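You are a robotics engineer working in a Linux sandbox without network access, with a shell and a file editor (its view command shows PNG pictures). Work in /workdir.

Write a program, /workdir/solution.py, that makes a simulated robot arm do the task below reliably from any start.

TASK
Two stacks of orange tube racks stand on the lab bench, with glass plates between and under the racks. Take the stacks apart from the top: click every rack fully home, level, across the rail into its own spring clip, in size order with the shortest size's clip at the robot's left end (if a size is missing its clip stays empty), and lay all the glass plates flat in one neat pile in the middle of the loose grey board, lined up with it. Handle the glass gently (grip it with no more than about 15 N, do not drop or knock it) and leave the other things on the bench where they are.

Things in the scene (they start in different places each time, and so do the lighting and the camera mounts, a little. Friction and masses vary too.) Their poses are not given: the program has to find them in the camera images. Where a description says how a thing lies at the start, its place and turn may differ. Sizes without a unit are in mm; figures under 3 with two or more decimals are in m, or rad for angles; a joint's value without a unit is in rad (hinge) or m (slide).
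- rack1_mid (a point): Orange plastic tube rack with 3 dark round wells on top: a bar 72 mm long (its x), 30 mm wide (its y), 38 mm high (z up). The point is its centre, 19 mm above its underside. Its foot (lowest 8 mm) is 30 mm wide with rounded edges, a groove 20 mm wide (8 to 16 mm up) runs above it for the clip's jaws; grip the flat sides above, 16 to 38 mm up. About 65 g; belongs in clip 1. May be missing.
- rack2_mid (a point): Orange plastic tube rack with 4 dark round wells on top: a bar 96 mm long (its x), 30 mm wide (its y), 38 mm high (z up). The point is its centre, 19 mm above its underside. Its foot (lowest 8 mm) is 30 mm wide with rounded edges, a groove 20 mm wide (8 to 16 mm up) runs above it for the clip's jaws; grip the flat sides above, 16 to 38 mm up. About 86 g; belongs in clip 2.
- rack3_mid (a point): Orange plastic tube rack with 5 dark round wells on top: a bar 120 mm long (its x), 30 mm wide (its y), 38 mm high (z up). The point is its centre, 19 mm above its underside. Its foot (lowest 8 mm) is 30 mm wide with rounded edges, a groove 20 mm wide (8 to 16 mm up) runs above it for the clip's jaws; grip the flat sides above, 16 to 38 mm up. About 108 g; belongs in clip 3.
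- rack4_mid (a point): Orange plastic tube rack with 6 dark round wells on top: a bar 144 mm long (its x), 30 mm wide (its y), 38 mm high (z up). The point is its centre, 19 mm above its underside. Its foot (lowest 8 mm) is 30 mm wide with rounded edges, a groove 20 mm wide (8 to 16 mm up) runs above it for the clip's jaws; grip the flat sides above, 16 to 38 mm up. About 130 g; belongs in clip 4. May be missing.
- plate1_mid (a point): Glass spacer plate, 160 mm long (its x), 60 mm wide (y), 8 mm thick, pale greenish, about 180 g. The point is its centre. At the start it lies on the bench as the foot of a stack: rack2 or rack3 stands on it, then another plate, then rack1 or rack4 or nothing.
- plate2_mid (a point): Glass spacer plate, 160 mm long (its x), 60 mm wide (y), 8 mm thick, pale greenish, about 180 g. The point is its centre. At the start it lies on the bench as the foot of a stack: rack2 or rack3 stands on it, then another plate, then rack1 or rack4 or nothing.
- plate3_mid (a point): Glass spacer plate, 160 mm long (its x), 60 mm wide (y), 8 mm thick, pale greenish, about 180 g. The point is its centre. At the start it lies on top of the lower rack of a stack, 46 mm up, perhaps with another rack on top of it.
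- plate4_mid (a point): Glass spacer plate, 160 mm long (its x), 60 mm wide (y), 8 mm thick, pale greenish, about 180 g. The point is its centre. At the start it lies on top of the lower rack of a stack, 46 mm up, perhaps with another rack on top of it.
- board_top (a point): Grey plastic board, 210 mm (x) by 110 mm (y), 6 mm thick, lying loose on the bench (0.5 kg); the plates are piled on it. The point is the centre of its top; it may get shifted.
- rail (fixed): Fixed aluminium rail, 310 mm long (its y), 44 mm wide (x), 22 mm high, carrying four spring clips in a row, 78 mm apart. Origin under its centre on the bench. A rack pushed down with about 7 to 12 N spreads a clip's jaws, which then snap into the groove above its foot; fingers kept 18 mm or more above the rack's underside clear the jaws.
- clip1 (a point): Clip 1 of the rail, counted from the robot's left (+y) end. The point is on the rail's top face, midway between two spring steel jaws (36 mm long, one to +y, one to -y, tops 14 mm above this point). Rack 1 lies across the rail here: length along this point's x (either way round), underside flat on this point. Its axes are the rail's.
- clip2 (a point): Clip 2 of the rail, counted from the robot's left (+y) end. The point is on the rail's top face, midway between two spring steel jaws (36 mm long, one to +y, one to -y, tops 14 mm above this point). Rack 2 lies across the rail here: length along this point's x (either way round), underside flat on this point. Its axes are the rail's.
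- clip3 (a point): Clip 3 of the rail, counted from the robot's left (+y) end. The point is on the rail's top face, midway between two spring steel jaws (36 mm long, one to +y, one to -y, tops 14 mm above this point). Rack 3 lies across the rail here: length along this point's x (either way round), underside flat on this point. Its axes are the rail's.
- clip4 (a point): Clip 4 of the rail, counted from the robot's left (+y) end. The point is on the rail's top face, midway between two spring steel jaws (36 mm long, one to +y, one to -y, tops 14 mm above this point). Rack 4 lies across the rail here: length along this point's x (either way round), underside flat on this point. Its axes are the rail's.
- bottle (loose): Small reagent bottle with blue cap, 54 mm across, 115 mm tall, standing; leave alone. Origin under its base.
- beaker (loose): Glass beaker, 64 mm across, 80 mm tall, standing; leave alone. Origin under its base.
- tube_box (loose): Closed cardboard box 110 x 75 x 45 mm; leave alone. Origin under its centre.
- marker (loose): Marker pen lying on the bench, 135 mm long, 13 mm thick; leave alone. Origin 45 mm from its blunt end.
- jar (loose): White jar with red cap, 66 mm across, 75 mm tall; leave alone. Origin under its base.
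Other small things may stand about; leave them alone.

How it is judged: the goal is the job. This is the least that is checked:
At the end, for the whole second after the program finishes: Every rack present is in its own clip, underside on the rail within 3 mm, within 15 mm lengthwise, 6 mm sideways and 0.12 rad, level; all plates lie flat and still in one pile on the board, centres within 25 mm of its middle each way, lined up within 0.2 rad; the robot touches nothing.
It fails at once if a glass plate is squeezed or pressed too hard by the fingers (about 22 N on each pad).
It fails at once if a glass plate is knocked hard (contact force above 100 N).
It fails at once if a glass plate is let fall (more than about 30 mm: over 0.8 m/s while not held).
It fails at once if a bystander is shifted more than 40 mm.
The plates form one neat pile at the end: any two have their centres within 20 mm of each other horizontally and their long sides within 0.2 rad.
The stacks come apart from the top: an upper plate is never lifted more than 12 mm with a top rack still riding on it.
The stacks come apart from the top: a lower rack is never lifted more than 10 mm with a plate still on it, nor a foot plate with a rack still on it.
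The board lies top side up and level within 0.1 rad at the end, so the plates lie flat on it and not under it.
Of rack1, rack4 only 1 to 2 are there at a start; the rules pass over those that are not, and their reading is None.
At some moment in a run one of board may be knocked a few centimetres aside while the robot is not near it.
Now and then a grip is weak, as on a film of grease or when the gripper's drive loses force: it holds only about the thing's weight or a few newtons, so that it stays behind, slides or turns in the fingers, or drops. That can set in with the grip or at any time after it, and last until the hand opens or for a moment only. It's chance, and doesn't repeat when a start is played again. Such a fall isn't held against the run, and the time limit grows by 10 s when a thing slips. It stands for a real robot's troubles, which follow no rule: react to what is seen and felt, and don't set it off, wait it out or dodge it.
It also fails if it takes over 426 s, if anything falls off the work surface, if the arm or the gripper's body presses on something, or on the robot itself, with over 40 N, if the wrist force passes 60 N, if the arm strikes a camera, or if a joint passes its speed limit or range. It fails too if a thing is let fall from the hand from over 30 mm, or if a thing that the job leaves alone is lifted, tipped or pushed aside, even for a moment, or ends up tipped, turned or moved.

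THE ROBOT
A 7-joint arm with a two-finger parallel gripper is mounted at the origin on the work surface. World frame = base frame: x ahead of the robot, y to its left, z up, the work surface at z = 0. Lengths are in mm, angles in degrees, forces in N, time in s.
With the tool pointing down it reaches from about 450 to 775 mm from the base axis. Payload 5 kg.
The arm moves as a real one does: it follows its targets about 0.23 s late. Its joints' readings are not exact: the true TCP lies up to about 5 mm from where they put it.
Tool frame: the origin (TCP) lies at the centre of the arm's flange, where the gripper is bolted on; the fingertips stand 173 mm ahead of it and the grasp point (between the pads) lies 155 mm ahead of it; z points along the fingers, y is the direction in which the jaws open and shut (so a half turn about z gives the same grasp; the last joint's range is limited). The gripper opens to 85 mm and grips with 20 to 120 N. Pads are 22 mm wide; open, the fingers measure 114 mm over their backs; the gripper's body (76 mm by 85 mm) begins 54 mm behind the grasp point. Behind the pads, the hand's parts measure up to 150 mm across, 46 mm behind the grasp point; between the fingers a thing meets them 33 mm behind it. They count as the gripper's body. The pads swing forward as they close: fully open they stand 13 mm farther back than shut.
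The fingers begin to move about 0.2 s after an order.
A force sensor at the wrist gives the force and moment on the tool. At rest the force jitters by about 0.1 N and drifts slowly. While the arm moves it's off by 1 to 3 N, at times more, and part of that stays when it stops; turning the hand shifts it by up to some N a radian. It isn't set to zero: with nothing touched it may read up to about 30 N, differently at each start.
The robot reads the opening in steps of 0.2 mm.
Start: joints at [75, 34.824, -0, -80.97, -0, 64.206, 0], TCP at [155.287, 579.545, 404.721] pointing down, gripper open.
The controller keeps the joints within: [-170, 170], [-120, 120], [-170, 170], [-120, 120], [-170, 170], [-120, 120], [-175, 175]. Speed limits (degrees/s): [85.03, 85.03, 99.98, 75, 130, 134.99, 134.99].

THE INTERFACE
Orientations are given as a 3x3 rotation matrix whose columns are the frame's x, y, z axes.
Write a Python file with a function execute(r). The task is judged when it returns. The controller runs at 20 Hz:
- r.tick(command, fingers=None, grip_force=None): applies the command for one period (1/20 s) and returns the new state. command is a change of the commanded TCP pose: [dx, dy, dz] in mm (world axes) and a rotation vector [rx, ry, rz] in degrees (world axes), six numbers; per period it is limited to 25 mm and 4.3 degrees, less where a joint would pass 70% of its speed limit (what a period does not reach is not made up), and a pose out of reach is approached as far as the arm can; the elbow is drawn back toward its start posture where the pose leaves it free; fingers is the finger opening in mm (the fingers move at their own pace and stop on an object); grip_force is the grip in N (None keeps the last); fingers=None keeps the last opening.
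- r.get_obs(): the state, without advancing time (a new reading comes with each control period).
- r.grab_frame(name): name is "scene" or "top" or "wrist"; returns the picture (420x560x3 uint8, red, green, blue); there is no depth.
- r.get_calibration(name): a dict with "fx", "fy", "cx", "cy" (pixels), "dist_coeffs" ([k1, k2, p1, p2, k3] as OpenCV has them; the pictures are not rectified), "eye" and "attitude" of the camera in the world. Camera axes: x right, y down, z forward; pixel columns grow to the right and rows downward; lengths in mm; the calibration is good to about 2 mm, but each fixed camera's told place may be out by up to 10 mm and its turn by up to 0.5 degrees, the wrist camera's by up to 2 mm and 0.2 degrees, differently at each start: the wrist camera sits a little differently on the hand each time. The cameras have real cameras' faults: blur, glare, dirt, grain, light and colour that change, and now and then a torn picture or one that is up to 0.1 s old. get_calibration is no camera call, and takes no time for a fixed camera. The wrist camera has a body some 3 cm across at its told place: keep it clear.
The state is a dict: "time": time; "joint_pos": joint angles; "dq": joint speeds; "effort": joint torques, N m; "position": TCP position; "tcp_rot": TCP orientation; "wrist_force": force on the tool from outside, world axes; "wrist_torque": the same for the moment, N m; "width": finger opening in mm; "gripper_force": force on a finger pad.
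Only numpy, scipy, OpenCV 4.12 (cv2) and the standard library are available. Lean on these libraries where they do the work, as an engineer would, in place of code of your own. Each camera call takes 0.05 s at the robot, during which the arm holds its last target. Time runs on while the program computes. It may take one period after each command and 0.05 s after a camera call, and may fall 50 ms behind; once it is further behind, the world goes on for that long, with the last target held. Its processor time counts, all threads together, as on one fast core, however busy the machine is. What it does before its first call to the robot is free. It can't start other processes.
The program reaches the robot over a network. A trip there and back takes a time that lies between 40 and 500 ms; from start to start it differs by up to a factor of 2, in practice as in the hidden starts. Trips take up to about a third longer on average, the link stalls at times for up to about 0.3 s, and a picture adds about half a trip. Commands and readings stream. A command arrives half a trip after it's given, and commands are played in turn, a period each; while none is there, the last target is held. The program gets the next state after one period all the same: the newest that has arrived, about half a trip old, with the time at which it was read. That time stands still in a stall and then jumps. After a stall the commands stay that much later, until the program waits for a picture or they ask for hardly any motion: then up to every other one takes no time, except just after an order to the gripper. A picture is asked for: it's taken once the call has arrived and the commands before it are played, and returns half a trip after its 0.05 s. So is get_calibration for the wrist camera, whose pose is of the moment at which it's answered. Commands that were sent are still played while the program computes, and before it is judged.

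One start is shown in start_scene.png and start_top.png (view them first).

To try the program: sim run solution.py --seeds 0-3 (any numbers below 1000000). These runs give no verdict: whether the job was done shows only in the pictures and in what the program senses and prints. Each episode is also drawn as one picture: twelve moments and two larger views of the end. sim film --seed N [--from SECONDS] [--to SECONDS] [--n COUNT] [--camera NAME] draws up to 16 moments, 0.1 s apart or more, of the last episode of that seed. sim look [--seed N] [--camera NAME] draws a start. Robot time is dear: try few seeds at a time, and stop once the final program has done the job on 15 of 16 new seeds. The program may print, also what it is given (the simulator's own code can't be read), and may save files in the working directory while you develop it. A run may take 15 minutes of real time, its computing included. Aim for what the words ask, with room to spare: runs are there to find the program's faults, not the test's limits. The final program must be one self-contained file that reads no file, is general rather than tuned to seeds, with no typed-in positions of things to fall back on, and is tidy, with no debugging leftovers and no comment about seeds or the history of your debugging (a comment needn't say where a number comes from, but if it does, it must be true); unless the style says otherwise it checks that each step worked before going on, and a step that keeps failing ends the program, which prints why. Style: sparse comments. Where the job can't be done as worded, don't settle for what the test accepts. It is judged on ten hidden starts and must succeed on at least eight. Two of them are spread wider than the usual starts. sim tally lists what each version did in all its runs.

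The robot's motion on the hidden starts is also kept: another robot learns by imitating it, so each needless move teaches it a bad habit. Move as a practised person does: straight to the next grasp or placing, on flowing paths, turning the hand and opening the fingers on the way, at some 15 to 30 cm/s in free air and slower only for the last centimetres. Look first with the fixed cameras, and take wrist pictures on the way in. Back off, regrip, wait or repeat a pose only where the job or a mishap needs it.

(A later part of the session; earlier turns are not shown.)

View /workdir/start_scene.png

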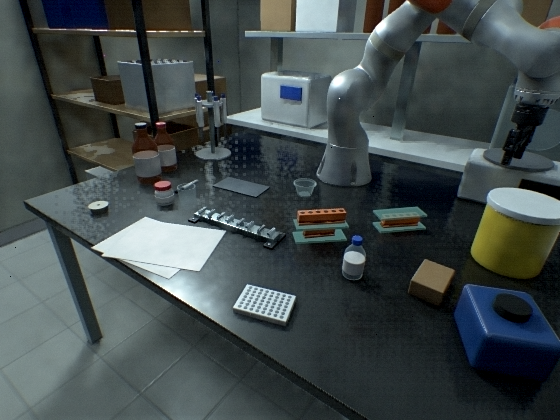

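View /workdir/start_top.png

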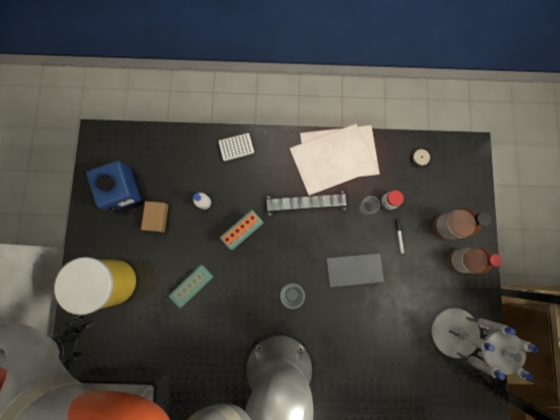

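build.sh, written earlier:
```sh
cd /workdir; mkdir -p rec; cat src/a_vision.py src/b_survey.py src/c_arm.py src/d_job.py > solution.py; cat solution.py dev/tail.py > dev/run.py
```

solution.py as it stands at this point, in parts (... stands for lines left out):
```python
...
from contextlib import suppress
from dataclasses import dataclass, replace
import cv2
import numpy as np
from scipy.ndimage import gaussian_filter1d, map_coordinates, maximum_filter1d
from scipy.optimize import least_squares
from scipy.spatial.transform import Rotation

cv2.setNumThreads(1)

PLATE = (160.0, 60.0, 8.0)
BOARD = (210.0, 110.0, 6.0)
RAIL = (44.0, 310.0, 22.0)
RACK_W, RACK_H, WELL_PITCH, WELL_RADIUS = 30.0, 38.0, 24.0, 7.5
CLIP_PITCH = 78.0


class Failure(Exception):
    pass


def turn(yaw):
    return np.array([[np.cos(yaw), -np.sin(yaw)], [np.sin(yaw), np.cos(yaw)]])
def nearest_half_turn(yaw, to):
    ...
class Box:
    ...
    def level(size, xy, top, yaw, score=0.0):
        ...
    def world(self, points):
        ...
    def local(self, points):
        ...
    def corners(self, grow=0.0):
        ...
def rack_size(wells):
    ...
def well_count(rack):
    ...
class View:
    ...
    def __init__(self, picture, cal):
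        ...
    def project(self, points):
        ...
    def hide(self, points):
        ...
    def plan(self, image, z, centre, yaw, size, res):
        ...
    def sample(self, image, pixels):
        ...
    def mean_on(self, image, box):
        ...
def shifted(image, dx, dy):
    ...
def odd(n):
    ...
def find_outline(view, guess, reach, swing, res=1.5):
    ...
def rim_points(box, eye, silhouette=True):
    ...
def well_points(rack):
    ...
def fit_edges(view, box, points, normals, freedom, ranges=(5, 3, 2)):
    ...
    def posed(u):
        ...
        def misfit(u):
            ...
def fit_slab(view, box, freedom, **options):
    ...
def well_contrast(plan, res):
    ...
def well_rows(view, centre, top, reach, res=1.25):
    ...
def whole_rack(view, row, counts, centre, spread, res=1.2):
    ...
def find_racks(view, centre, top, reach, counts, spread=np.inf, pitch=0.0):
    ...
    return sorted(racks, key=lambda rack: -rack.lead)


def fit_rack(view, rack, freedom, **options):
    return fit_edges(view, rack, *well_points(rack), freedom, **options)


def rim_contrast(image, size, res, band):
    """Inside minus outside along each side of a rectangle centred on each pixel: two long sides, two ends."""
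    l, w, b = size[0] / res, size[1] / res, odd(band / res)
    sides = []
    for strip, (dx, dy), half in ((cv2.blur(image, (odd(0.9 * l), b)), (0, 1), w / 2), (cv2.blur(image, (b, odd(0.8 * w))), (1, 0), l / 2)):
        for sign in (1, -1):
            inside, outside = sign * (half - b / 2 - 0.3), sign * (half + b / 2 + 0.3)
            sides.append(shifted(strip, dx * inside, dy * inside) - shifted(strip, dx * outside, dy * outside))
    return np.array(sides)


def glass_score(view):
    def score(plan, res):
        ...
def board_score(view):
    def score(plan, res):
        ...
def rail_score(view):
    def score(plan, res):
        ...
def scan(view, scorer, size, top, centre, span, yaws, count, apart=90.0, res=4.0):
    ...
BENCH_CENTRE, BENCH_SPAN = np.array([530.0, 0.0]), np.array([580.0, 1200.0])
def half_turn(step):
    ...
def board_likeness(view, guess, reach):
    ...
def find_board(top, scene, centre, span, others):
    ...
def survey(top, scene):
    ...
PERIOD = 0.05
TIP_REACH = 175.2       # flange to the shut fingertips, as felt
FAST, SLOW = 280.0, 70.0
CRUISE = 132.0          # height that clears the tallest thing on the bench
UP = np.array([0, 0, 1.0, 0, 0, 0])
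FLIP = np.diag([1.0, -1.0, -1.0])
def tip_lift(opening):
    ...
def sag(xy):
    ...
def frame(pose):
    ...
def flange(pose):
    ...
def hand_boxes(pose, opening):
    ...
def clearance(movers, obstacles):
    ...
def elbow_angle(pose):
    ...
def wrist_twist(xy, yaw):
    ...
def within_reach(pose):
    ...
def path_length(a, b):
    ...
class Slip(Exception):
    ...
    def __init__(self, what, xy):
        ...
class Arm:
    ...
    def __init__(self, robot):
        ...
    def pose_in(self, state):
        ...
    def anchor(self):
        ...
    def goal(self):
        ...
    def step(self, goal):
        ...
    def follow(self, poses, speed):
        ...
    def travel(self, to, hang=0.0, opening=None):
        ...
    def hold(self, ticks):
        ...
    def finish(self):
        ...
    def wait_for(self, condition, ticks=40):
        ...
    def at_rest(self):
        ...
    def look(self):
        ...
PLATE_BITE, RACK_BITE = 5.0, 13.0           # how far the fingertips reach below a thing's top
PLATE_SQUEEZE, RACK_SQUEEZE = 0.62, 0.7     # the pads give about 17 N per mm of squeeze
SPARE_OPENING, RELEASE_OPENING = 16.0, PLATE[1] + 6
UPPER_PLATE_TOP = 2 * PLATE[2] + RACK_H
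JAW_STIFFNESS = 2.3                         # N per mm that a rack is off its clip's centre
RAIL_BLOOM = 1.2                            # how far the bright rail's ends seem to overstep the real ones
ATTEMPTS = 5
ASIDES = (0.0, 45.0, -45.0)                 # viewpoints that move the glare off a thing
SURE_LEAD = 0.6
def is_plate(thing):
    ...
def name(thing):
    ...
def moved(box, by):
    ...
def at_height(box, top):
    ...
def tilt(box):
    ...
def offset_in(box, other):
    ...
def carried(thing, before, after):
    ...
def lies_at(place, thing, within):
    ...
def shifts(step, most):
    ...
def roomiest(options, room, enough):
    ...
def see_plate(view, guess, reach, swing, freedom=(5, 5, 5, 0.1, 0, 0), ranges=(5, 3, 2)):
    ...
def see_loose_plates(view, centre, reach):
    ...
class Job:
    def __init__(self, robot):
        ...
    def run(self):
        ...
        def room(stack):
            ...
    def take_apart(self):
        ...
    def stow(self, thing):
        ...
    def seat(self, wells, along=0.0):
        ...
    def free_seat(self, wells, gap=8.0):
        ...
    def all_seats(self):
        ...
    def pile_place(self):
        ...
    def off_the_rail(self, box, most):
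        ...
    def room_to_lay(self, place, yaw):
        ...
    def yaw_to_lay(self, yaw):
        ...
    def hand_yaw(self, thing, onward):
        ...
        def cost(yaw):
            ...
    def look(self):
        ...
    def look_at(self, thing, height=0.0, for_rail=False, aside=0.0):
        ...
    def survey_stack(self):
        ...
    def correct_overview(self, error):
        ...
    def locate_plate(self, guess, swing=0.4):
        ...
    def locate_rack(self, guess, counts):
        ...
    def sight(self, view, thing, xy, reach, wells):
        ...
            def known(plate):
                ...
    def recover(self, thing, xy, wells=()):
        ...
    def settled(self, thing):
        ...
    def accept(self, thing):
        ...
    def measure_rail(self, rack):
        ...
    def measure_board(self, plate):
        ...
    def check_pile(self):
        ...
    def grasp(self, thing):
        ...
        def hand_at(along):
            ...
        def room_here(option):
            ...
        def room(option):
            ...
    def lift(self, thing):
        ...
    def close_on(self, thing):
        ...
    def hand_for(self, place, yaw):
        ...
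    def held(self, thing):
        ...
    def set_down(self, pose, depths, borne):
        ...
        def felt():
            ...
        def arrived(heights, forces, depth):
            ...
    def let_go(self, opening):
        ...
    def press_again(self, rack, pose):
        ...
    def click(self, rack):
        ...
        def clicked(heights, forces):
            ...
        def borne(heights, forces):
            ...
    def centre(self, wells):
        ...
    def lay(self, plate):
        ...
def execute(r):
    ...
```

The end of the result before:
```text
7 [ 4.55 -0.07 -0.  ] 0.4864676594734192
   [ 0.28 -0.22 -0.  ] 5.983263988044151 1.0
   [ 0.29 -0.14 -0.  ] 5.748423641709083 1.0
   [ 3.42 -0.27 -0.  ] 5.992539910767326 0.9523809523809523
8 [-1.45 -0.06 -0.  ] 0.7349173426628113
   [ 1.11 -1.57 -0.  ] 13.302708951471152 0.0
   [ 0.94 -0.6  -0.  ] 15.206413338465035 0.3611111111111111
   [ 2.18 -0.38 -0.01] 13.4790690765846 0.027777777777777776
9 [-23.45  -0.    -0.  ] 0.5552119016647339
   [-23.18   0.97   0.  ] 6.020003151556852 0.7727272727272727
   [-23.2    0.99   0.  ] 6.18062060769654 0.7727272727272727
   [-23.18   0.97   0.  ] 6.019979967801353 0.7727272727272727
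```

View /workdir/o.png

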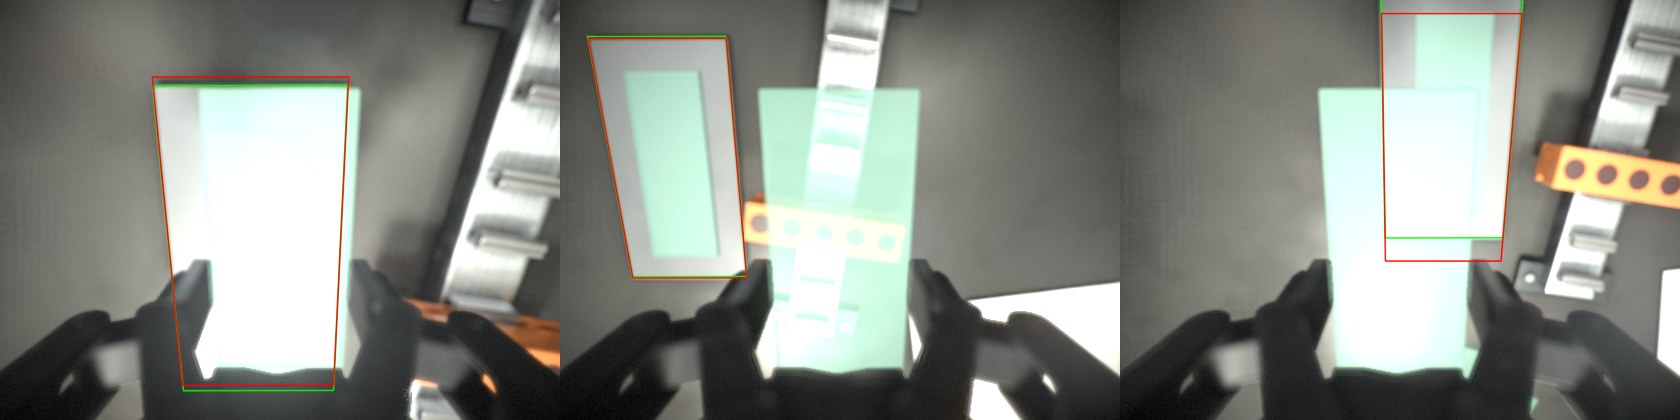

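```bash
cd /workdir && cat > dev/t15.py <<'E'
import sys,pickle,glob,os; sys.path.insert(0,'/workdir')
import solution; sys.modules['program']=solution
from solution import *
def ring(view,centre,top,radius,res=2.0):
    plan,to_world=view.plan(np.dstack([view.log,view.clear]),top,centre,0,(340,340),res)
    gx,gy=(cv2.Sobel(plan[...,:3],cv2.CV_32F,*o,scale=0.25) for o in ((1,0),(0,1)))
    xx,xy,yy=((a*b).mean(2) for a,b in ((gx,gx),(gx,gy),(gy,gy)))
    seen=np.float32(plan[...,3]>0.99); w=seen/(xx+yy+0.03**2)
    y,x=np.mgrid[-20:21,-20:21]*res; a=np.arctan2(y,x); band=np.abs(np.hypot(x,y)-radius)<2.5
    f=lambda im,k: cv2.filter2D(im,-1,np.float32(k*band/band.sum()),borderType=cv2.BORDER_CONSTANT)
    s=(f(w*(xx-yy),np.cos(2*a))+f(2*w*xy,np.sin(2*a)))/np.maximum(f(seen,1),0.6)
    _,v,_,at=cv2.minMaxLoc(s); return v,to_world@[*at,1]
out=[];allv=[]
for f in sorted(glob.glob('rec/*.pkl'),key=os.path.getmtime):
  R=pickle.load(open(f,'rb'))
  for i,d in enumerate(R['views']):
    if i<2 or 'n' not in d or R['ticks'][d['n']-1][2]['gripper_force']>1: continue
    pose=R['ticks'][d['n']-1][0]; v=View(d['pic'],d['cal']); v.clear=np.unpackbits(d['clear']).reshape(420,560).astype(np.float32)
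    I=np.ascontiguousarray(v.rgb[...,::-1]).astype(np.uint8); best=0
    for k,(top,r) in enumerate(((80,31.5),(75,30),(115,15))):
        s,c=ring(v,pose[:2],top,r); a=np.linspace(0,6.3,30); best=max(best,s)
        if s>.2:
            cv2.polylines(I,[v.project(np.c_[c[0]+r*np.cos(a),c[1]+r*np.sin(a),0*a+top]).astype(np.int32)],True,[(0,0,255),(0,255,0),(255,100,0)][k],2)
        cv2.putText(I,'%.2f'%s,(8+100*k,40),0,1.1,[(0,0,255),(0,255,0),(255,100,0)][k],3)
    cv2.putText(I,f[4:8]+'.%d'%i,(8,400),0,1,(0,255,255),2); allv.append((best,f,I))
allv.sort(key=lambda x:-x[0]); print(len(allv),np.round([a[0] for a in allv[::6]],2))
cnt={};sel=[]
for b,f,I in allv:
    cnt[f]=cnt.get(f,0)+1
    if cnt[f]<=2: sel.append(cv2.resize(I,(280,210),interpolation=cv2.INTER_AREA))
cv2.imwrite('o.png',np.vstack([np.hstack(sel[i:i+7]) for i in range(0,49,7)]))
E
python dev/t15.py
```

View /workdir/o.png

```text
270 [0.93 0.82 0.79 0.76 0.75 0.73 0.71 0.7  0.69 0.67 0.65 0.64 0.64 0.64
 0.63 0.62 0.62 0.61 0.6  0.6  0.59 0.59 0.59 0.58 0.58 0.58 0.57 0.57
 0.56 0.56 0.55 0.55 0.54 0.54 0.53 0.53 0.52 0.51 0.51 0.5  0.48 0.46
 0.45 0.43 0.42]
```

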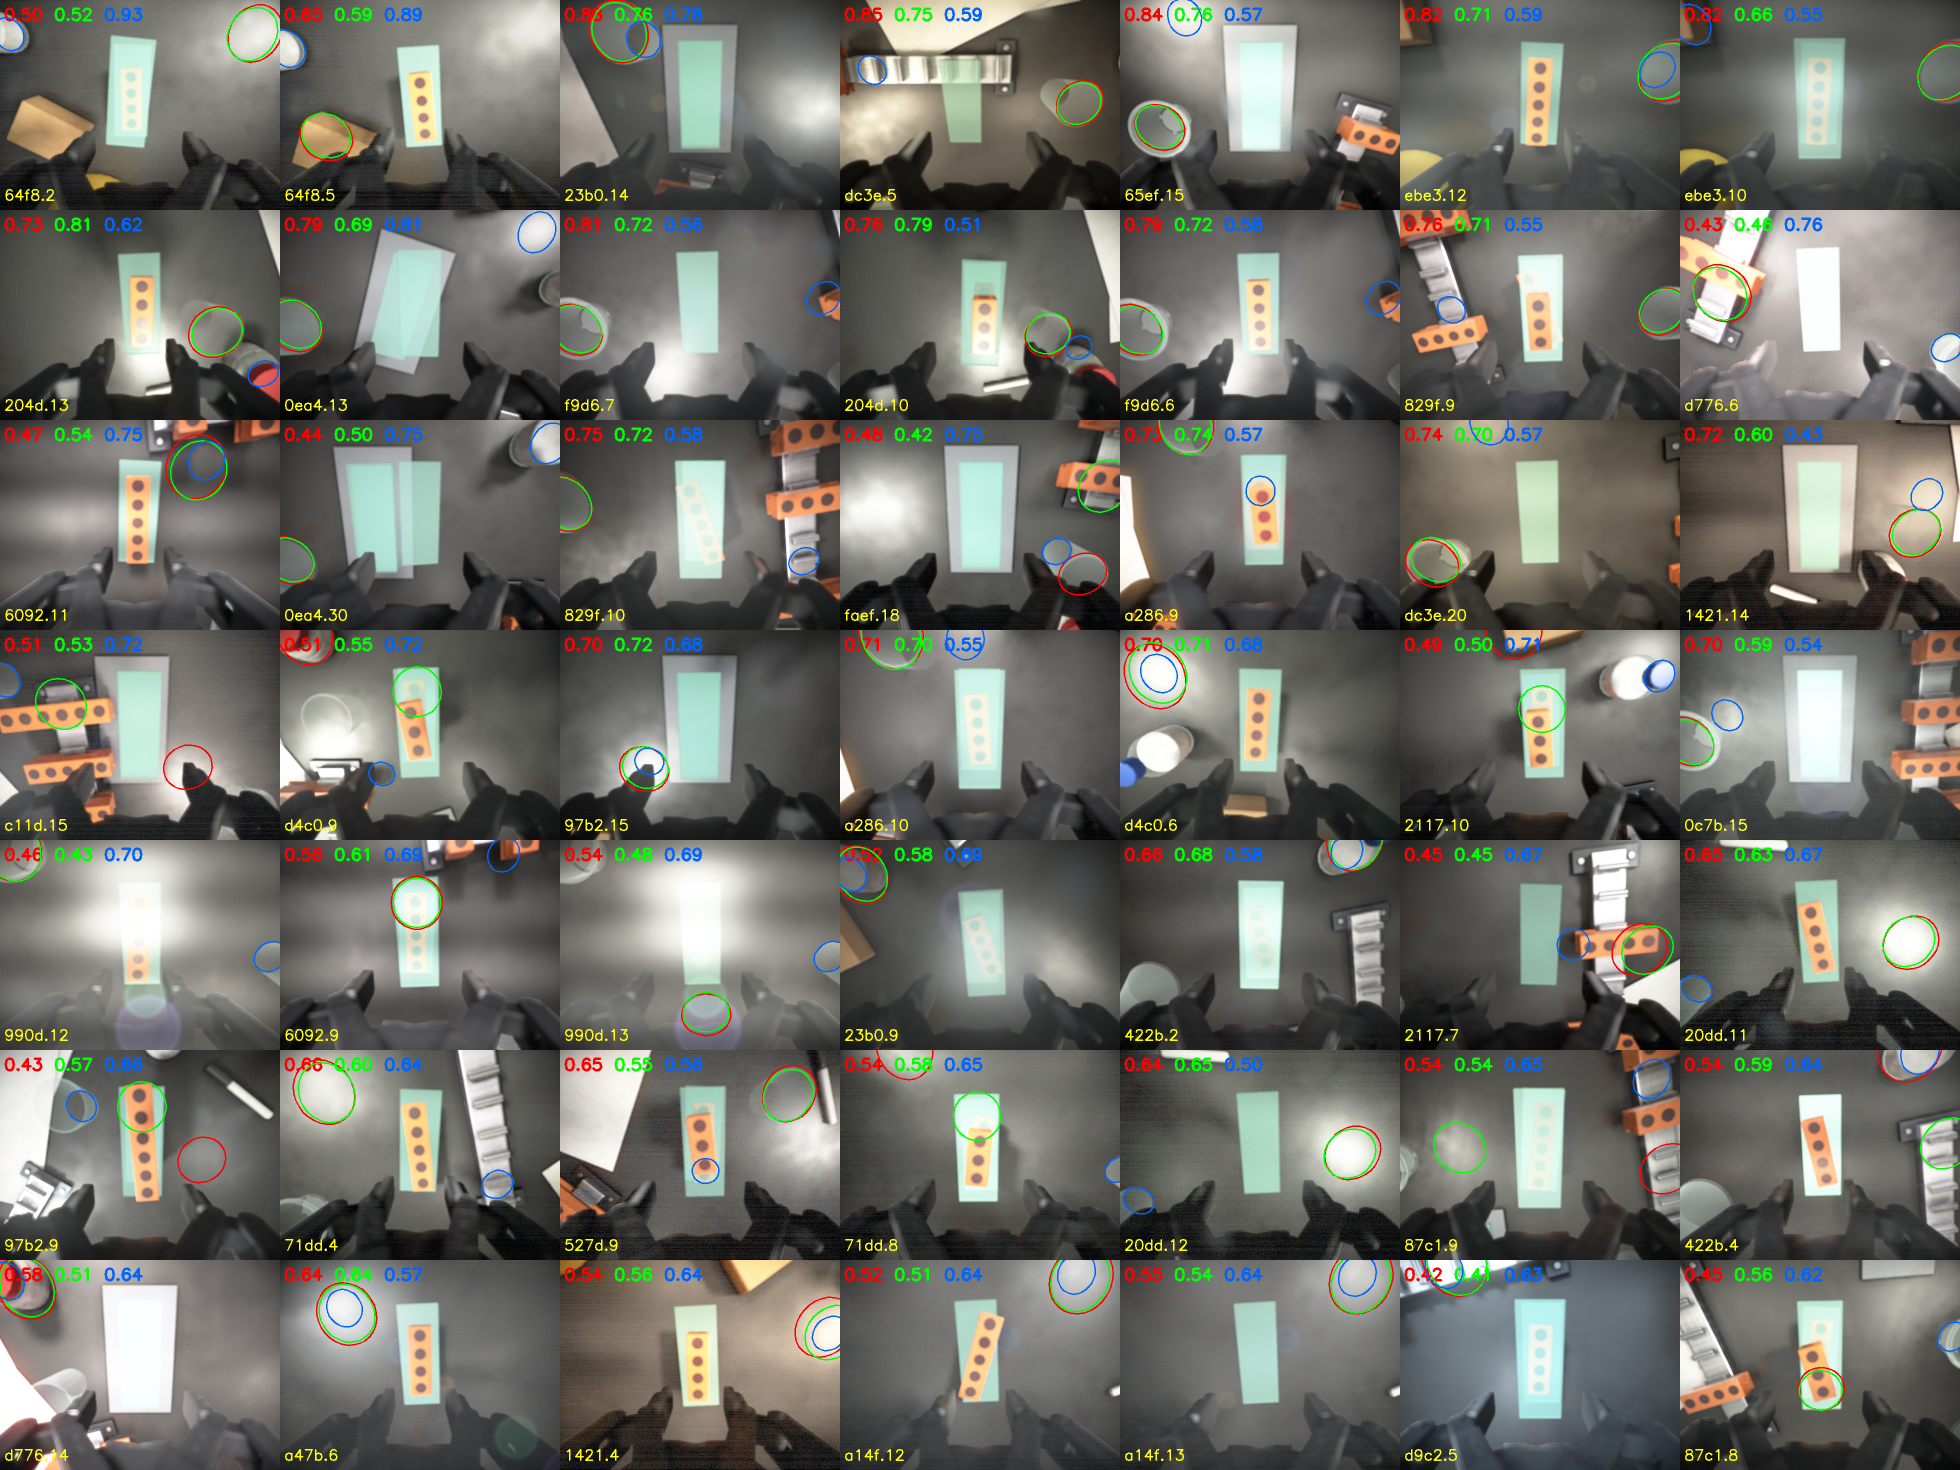

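```bash
cd /workdir && python - <<'E'
exec(open('dev/ed.py').read())
sub(A,"def rim_contrast(",'''def beaker_rim(plan, res):
    """How much each pixel of a plan at the beaker's height looks like the centre of its thin, bright rim."""
    bright, seen = plan[..., :3].mean(2), np.float32(plan[..., 3] > 0.99)
    ridge = np.tanh((bright - cv2.GaussianBlur(bright, (0, 0), 3.5 / res)) / 0.02) * seen
    radius = np.hypot(*np.mgrid[-20:21, -20:21]) * res
    rim, outside = (np.float32(np.abs(radius - r) < 1.5) for r in (BEAKER_RADIUS - 1, BEAKER_RADIUS + 3.5))
    contrast, share = (cv2.filter2D(a, -1, k / rim.sum(), borderType=cv2.BORDER_CONSTANT) for a, k in ((ridge, rim - outside), (seen, rim)))
    return contrast / np.maximum(share, 0.7)


def find_bystanders(view, centre, res=2.0):
    """Outline points (x, y, height) of the beaker, the jar and the bottle where they stand near centre."""
    layers, points = np.dstack([view.log, view.clear]), [np.zeros((0, 3))]
    for kind, height, grow in (("beaker", 80, BEAKER_RADIUS), ("jar", 75, 4), ("bottle", 115, 12)):
        plan, to_world = view.plan(layers, height, centre, 0, (340, 340), res)
        red, green, blue, clear = cv2.split(plan)
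        if kind == "beaker":
            rim = beaker_rim(plan, res)
            found = rim >= max(rim.max(), 0.85)
        else:
            tint = np.minimum(red - green - 0.3, 0.1 + blue - green) if kind == "jar" else np.minimum(blue - red - 0.35, blue - green - 0.25)
            found = cv2.morphologyEx(np.uint8((tint > 0) & (clear > 0.5)), cv2.MORPH_OPEN, np.ones((7, 7))) > 0
        body = np.uint8(cv2.distanceTransform(np.uint8(~found), cv2.DIST_L2, 5) * res <= grow)
        for outline in cv2.findContours(body, cv2.RETR_EXTERNAL, cv2.CHAIN_APPROX_NONE)[0]:
            xy = cv2.transform(np.float32(outline), to_world)[:, 0]
            points.append(np.c_[xy, np.full(len(xy), height)])
    return np.vstack(points)


def rim_contrast(''')
sub(A,"CLIP_PITCH = 78.0\n","CLIP_PITCH = 78.0\nBEAKER_RADIUS = 32.0\n")
E
sh dev/build.sh; cat > dev/t15.py <<'E'
import sys,pickle,glob,os; sys.path.insert(0,'/workdir')
import solution; sys.modules['program']=solution
from solution import *
allv=[]
for f in sorted(glob.glob('rec/*.pkl'),key=os.path.getmtime):
  R=pickle.load(open(f,'rb'))
  for i,d in enumerate(R['views']):
    if i<2 or 'n' not in d or R['ticks'][d['n']-1][2]['gripper_force']>1: continue
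    pose=R['ticks'][d['n']-1][0]; v=View(d['pic'],d['cal']); v.clear=np.unpackbits(d['clear']).reshape(420,560).astype(np.float32)
    I=np.ascontiguousarray(v.rgb[...,::-1]).astype(np.uint8); P=find_bystanders(v,pose[:2])
    s=beaker_rim(v.plan(np.dstack([v.log,v.clear]),80,pose[:2],0,(340,340),2.0)[0],2.0).max()
    for p,q in zip(v.project(P),P): cv2.circle(I,tuple(int(a) for a in p),2,{80:(0,0,255),75:(0,255,0),115:(255,200,0)}[round(q[2])],-1)
    cv2.putText(I,f[4:8]+'.%d  %.2f'%(i,s),(8,400),0,1.1,(0,255,255),3); allv.append((s,f,I,np.any(P[:,2]!=80)))
allv.sort(key=lambda x:-x[0]); print(len(allv),np.round([a[0] for a in allv[::6]],2))
def sheet(L,n,per):
    cnt={};sel=[]
    for b,f,I,_ in L:
        cnt[f]=cnt.get(f,0)+1
        if cnt[f]<=per: sel.append(cv2.resize(I,(280,210),interpolation=cv2.INTER_AREA))
    sel+=[sel[0]*0]*n
    return np.vstack([np.hstack(sel[i:i+7]) for i in range(0,n,7)])
cv2.imwrite('o.png',sheet(allv,49,2)); cv2.imwrite('o2.png',sheet([a for a in allv if a[3]],28,2))
E
python dev/t15.py
```

View /workdir/o.png

View /workdir/o2.png

```text
Traceback (most recent call last):
  File "<stdin>", line 2, in <module>
  File "<string>", line 2, in sub
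AssertionError: def rim_contrast(
Traceback (most recent call last):
  File "/workdir/dev/t15.py", line 10, in <module>
    I=np.ascontiguousarray(v.rgb[...,::-1]).astype(np.uint8); P=find_bystanders(v,pose[:2])
                                                                ^^^^^^^^^^^^^^^
NameError: name 'find_bystanders' is not defined
```

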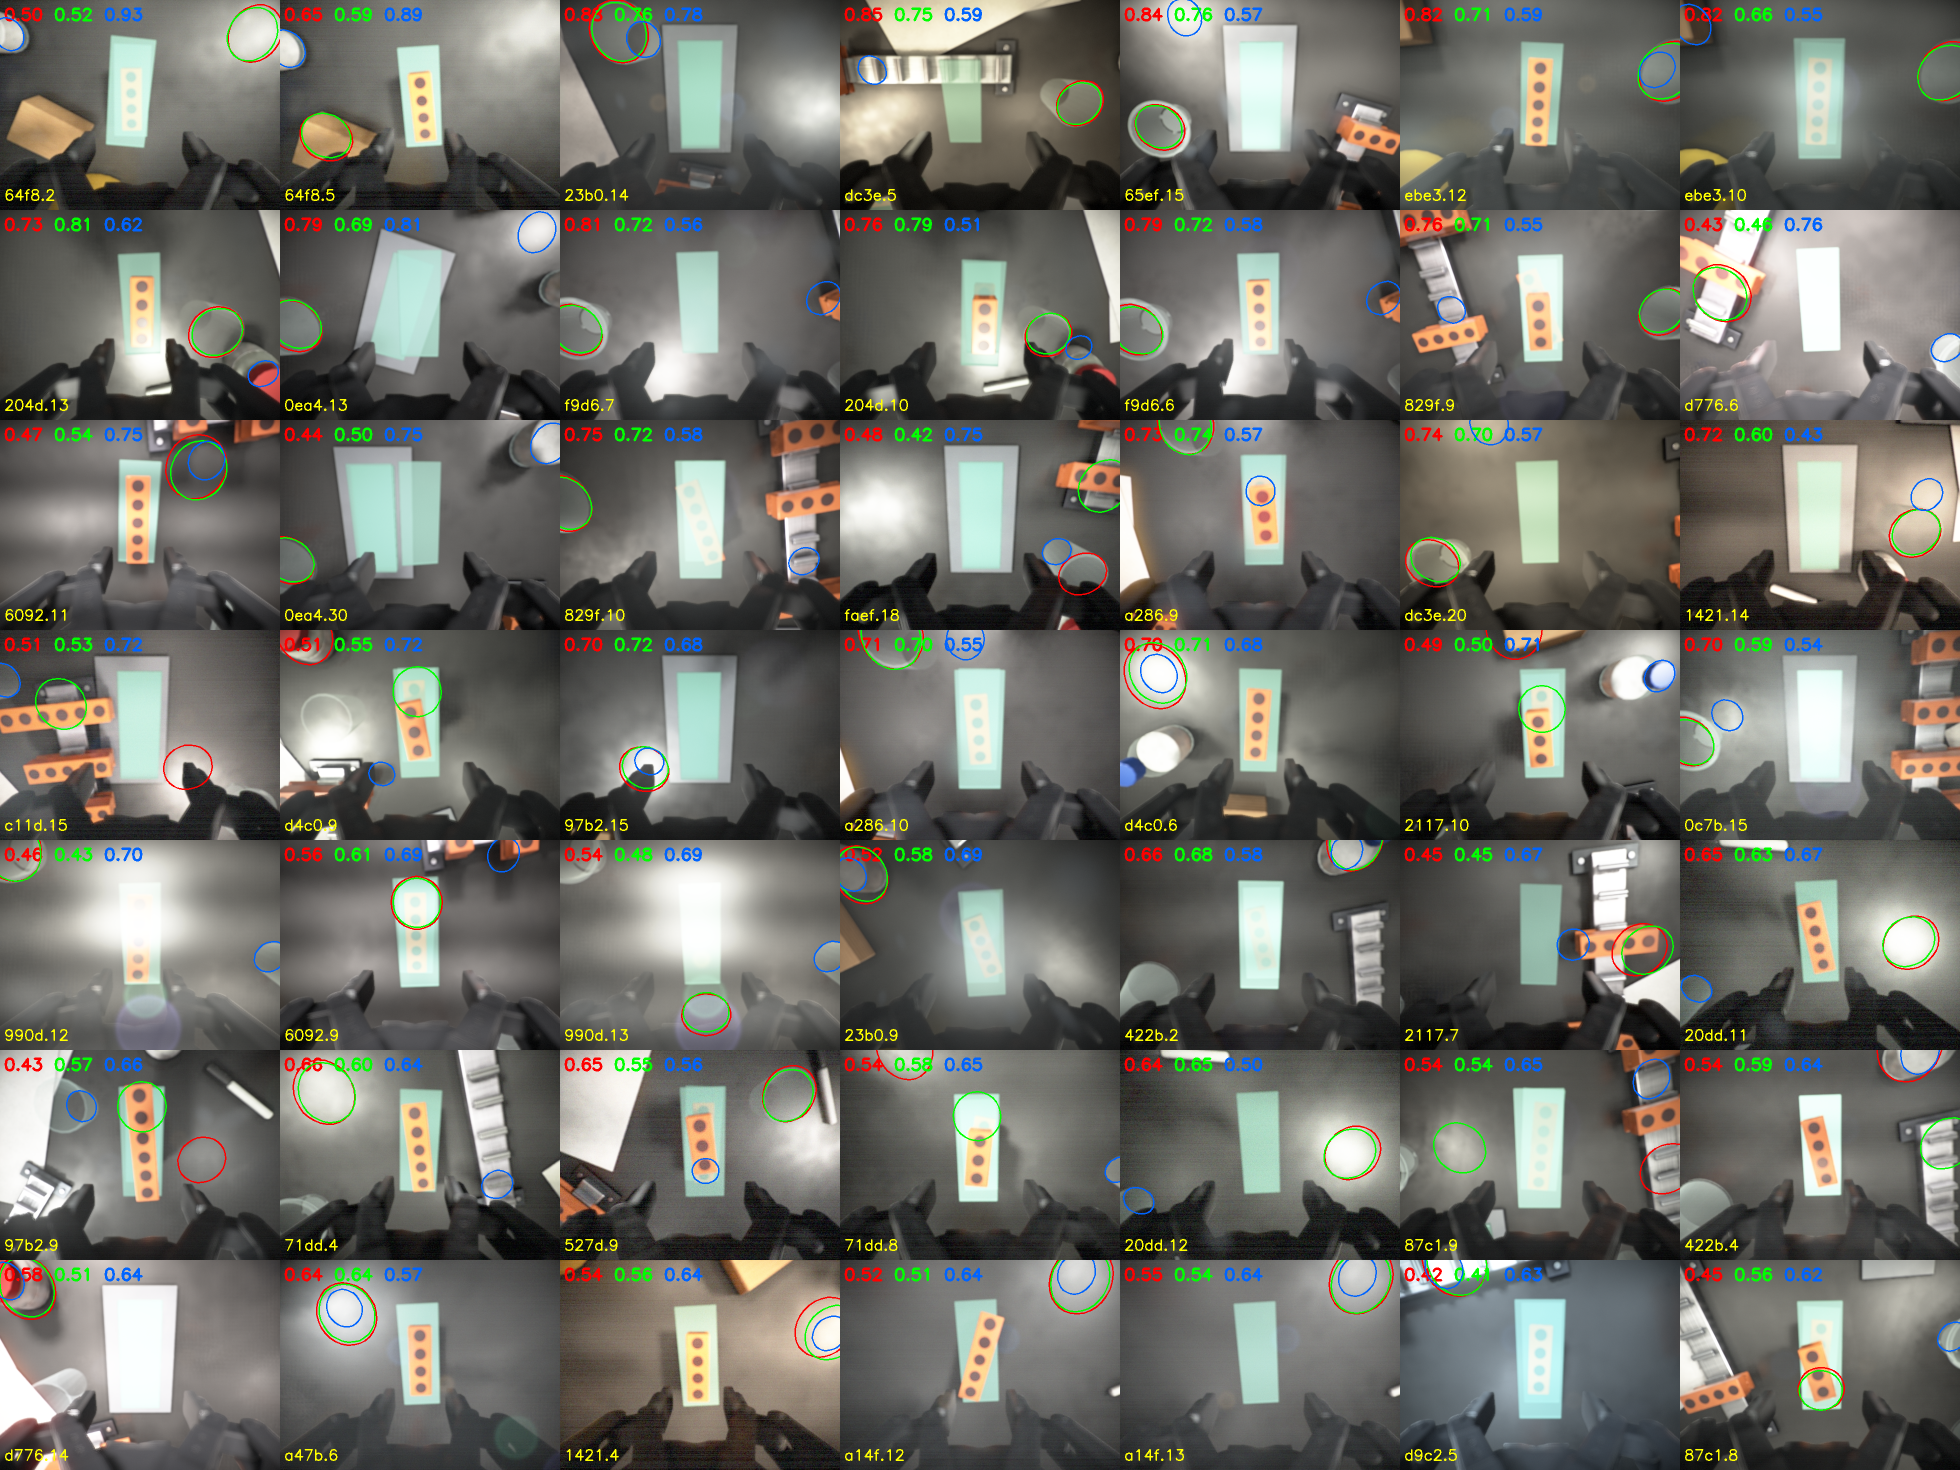

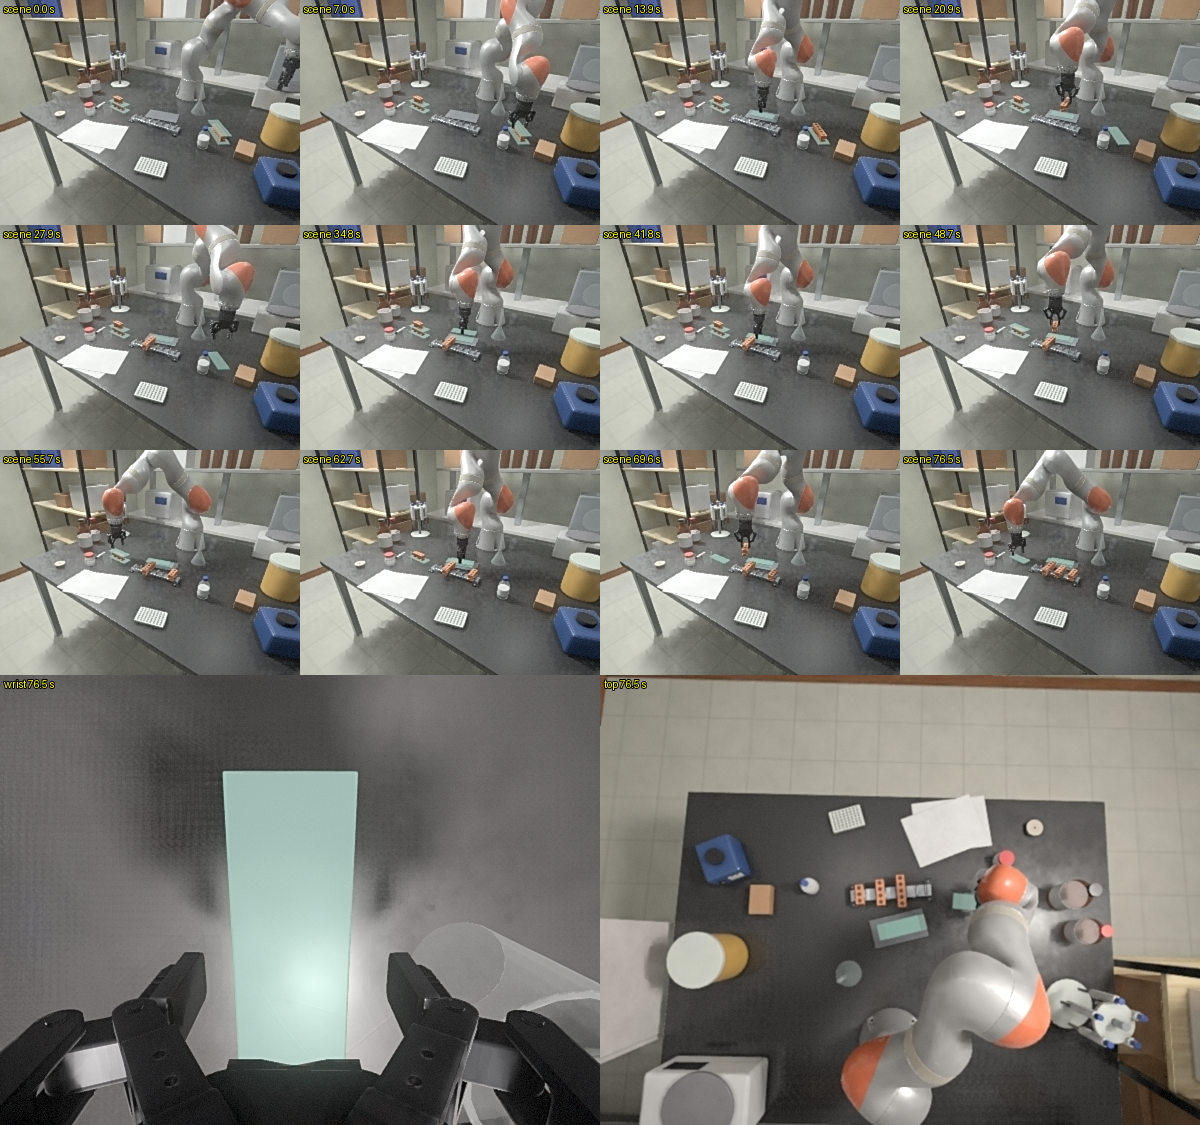

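```bash
cd /workdir && python - <<'E'
exec(open('dev/ed.py').read())
sub(B,"def rim_contrast(",'''def beaker_rim(plan, res):
    """How much each pixel of a plan at the beaker's height looks like the centre of its thin, bright rim."""
    bright, seen = plan[..., :3].mean(2), np.float32(plan[..., 3] > 0.99)
    ridge = np.tanh((bright - cv2.GaussianBlur(bright, (0, 0), 3.5 / res)) / 0.02) * seen
    radius = np.hypot(*np.mgrid[-20:21, -20:21]) * res
    rim, outside = (np.float32(np.abs(radius - r) < 1.5) for r in (BEAKER_RADIUS - 1, BEAKER_RADIUS + 3.5))
    contrast, share = (cv2.filter2D(a, -1, k / rim.sum(), borderType=cv2.BORDER_CONSTANT) for a, k in ((ridge, rim - outside), (seen, rim)))
    return contrast / np.maximum(share, 0.7)


def find_bystanders(view, centre, res=2.0):
    """Outline points (x, y, height) of the beaker, the jar and the bottle where they stand near centre."""
    layers, points = np.dstack([view.log, view.clear]), [np.zeros((0, 3))]
    for kind, height, grow in (("beaker", 80, BEAKER_RADIUS), ("jar", 75, 4), ("bottle", 115, 12)):
        plan, to_world = view.plan(layers, height, centre, 0, (340, 340), res)
        red, green, blue, clear = cv2.split(plan)
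        if kind == "beaker":
            rim = beaker_rim(plan, res)
            found = rim >= max(rim.max(), 0.85)
        else:
            tint = np.minimum(red - green - 0.3, 0.1 + blue - green) if kind == "jar" else np.minimum(blue - red - 0.35, blue - green - 0.25)
            found = cv2.morphologyEx(np.uint8((tint > 0) & (clear > 0.5)), cv2.MORPH_OPEN, np.ones((7, 7))) > 0
        body = np.uint8(cv2.distanceTransform(np.uint8(~found), cv2.DIST_L2, 5) * res <= grow)
        for outline in cv2.findContours(body, cv2.RETR_EXTERNAL, cv2.CHAIN_APPROX_NONE)[0]:
            xy = cv2.transform(np.float32(outline), to_world)[:, 0]
            points.append(np.c_[xy, np.full(len(xy), height)])
    return np.vstack(points)


def rim_contrast(''')
sub(A,"CLIP_PITCH = 78.0\n","CLIP_PITCH = 78.0\nBEAKER_RADIUS = 32.0\n")
E
sh dev/build.sh; python dev/t15.py && python -c "
import cv2,numpy as np
cv2.imwrite('o.png',np.vstack([cv2.imread('o.png')[:1260],cv2.imread('o2.png')[:630]]))"
```

```text
270 [1.76 1.36 1.26 1.04 0.99 0.94 0.88 0.82 0.78 0.77 0.76 0.75 0.73 0.72
 0.71 0.7  0.69 0.68 0.67 0.66 0.65 0.65 0.64 0.64 0.63 0.63 0.62 0.62
 0.61 0.61 0.6  0.59 0.58 0.57 0.57 0.56 0.55 0.54 0.54 0.52 0.52 0.51
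 0.5  0.49 0.47]
/workdir/solution.py:336: RuntimeWarning: overflow encountered in multiply
  body = np.uint8(cv2.distanceTransform(np.uint8(~found), cv2.DIST_L2, 5) * res <= grow)
```

View /workdir/o.png

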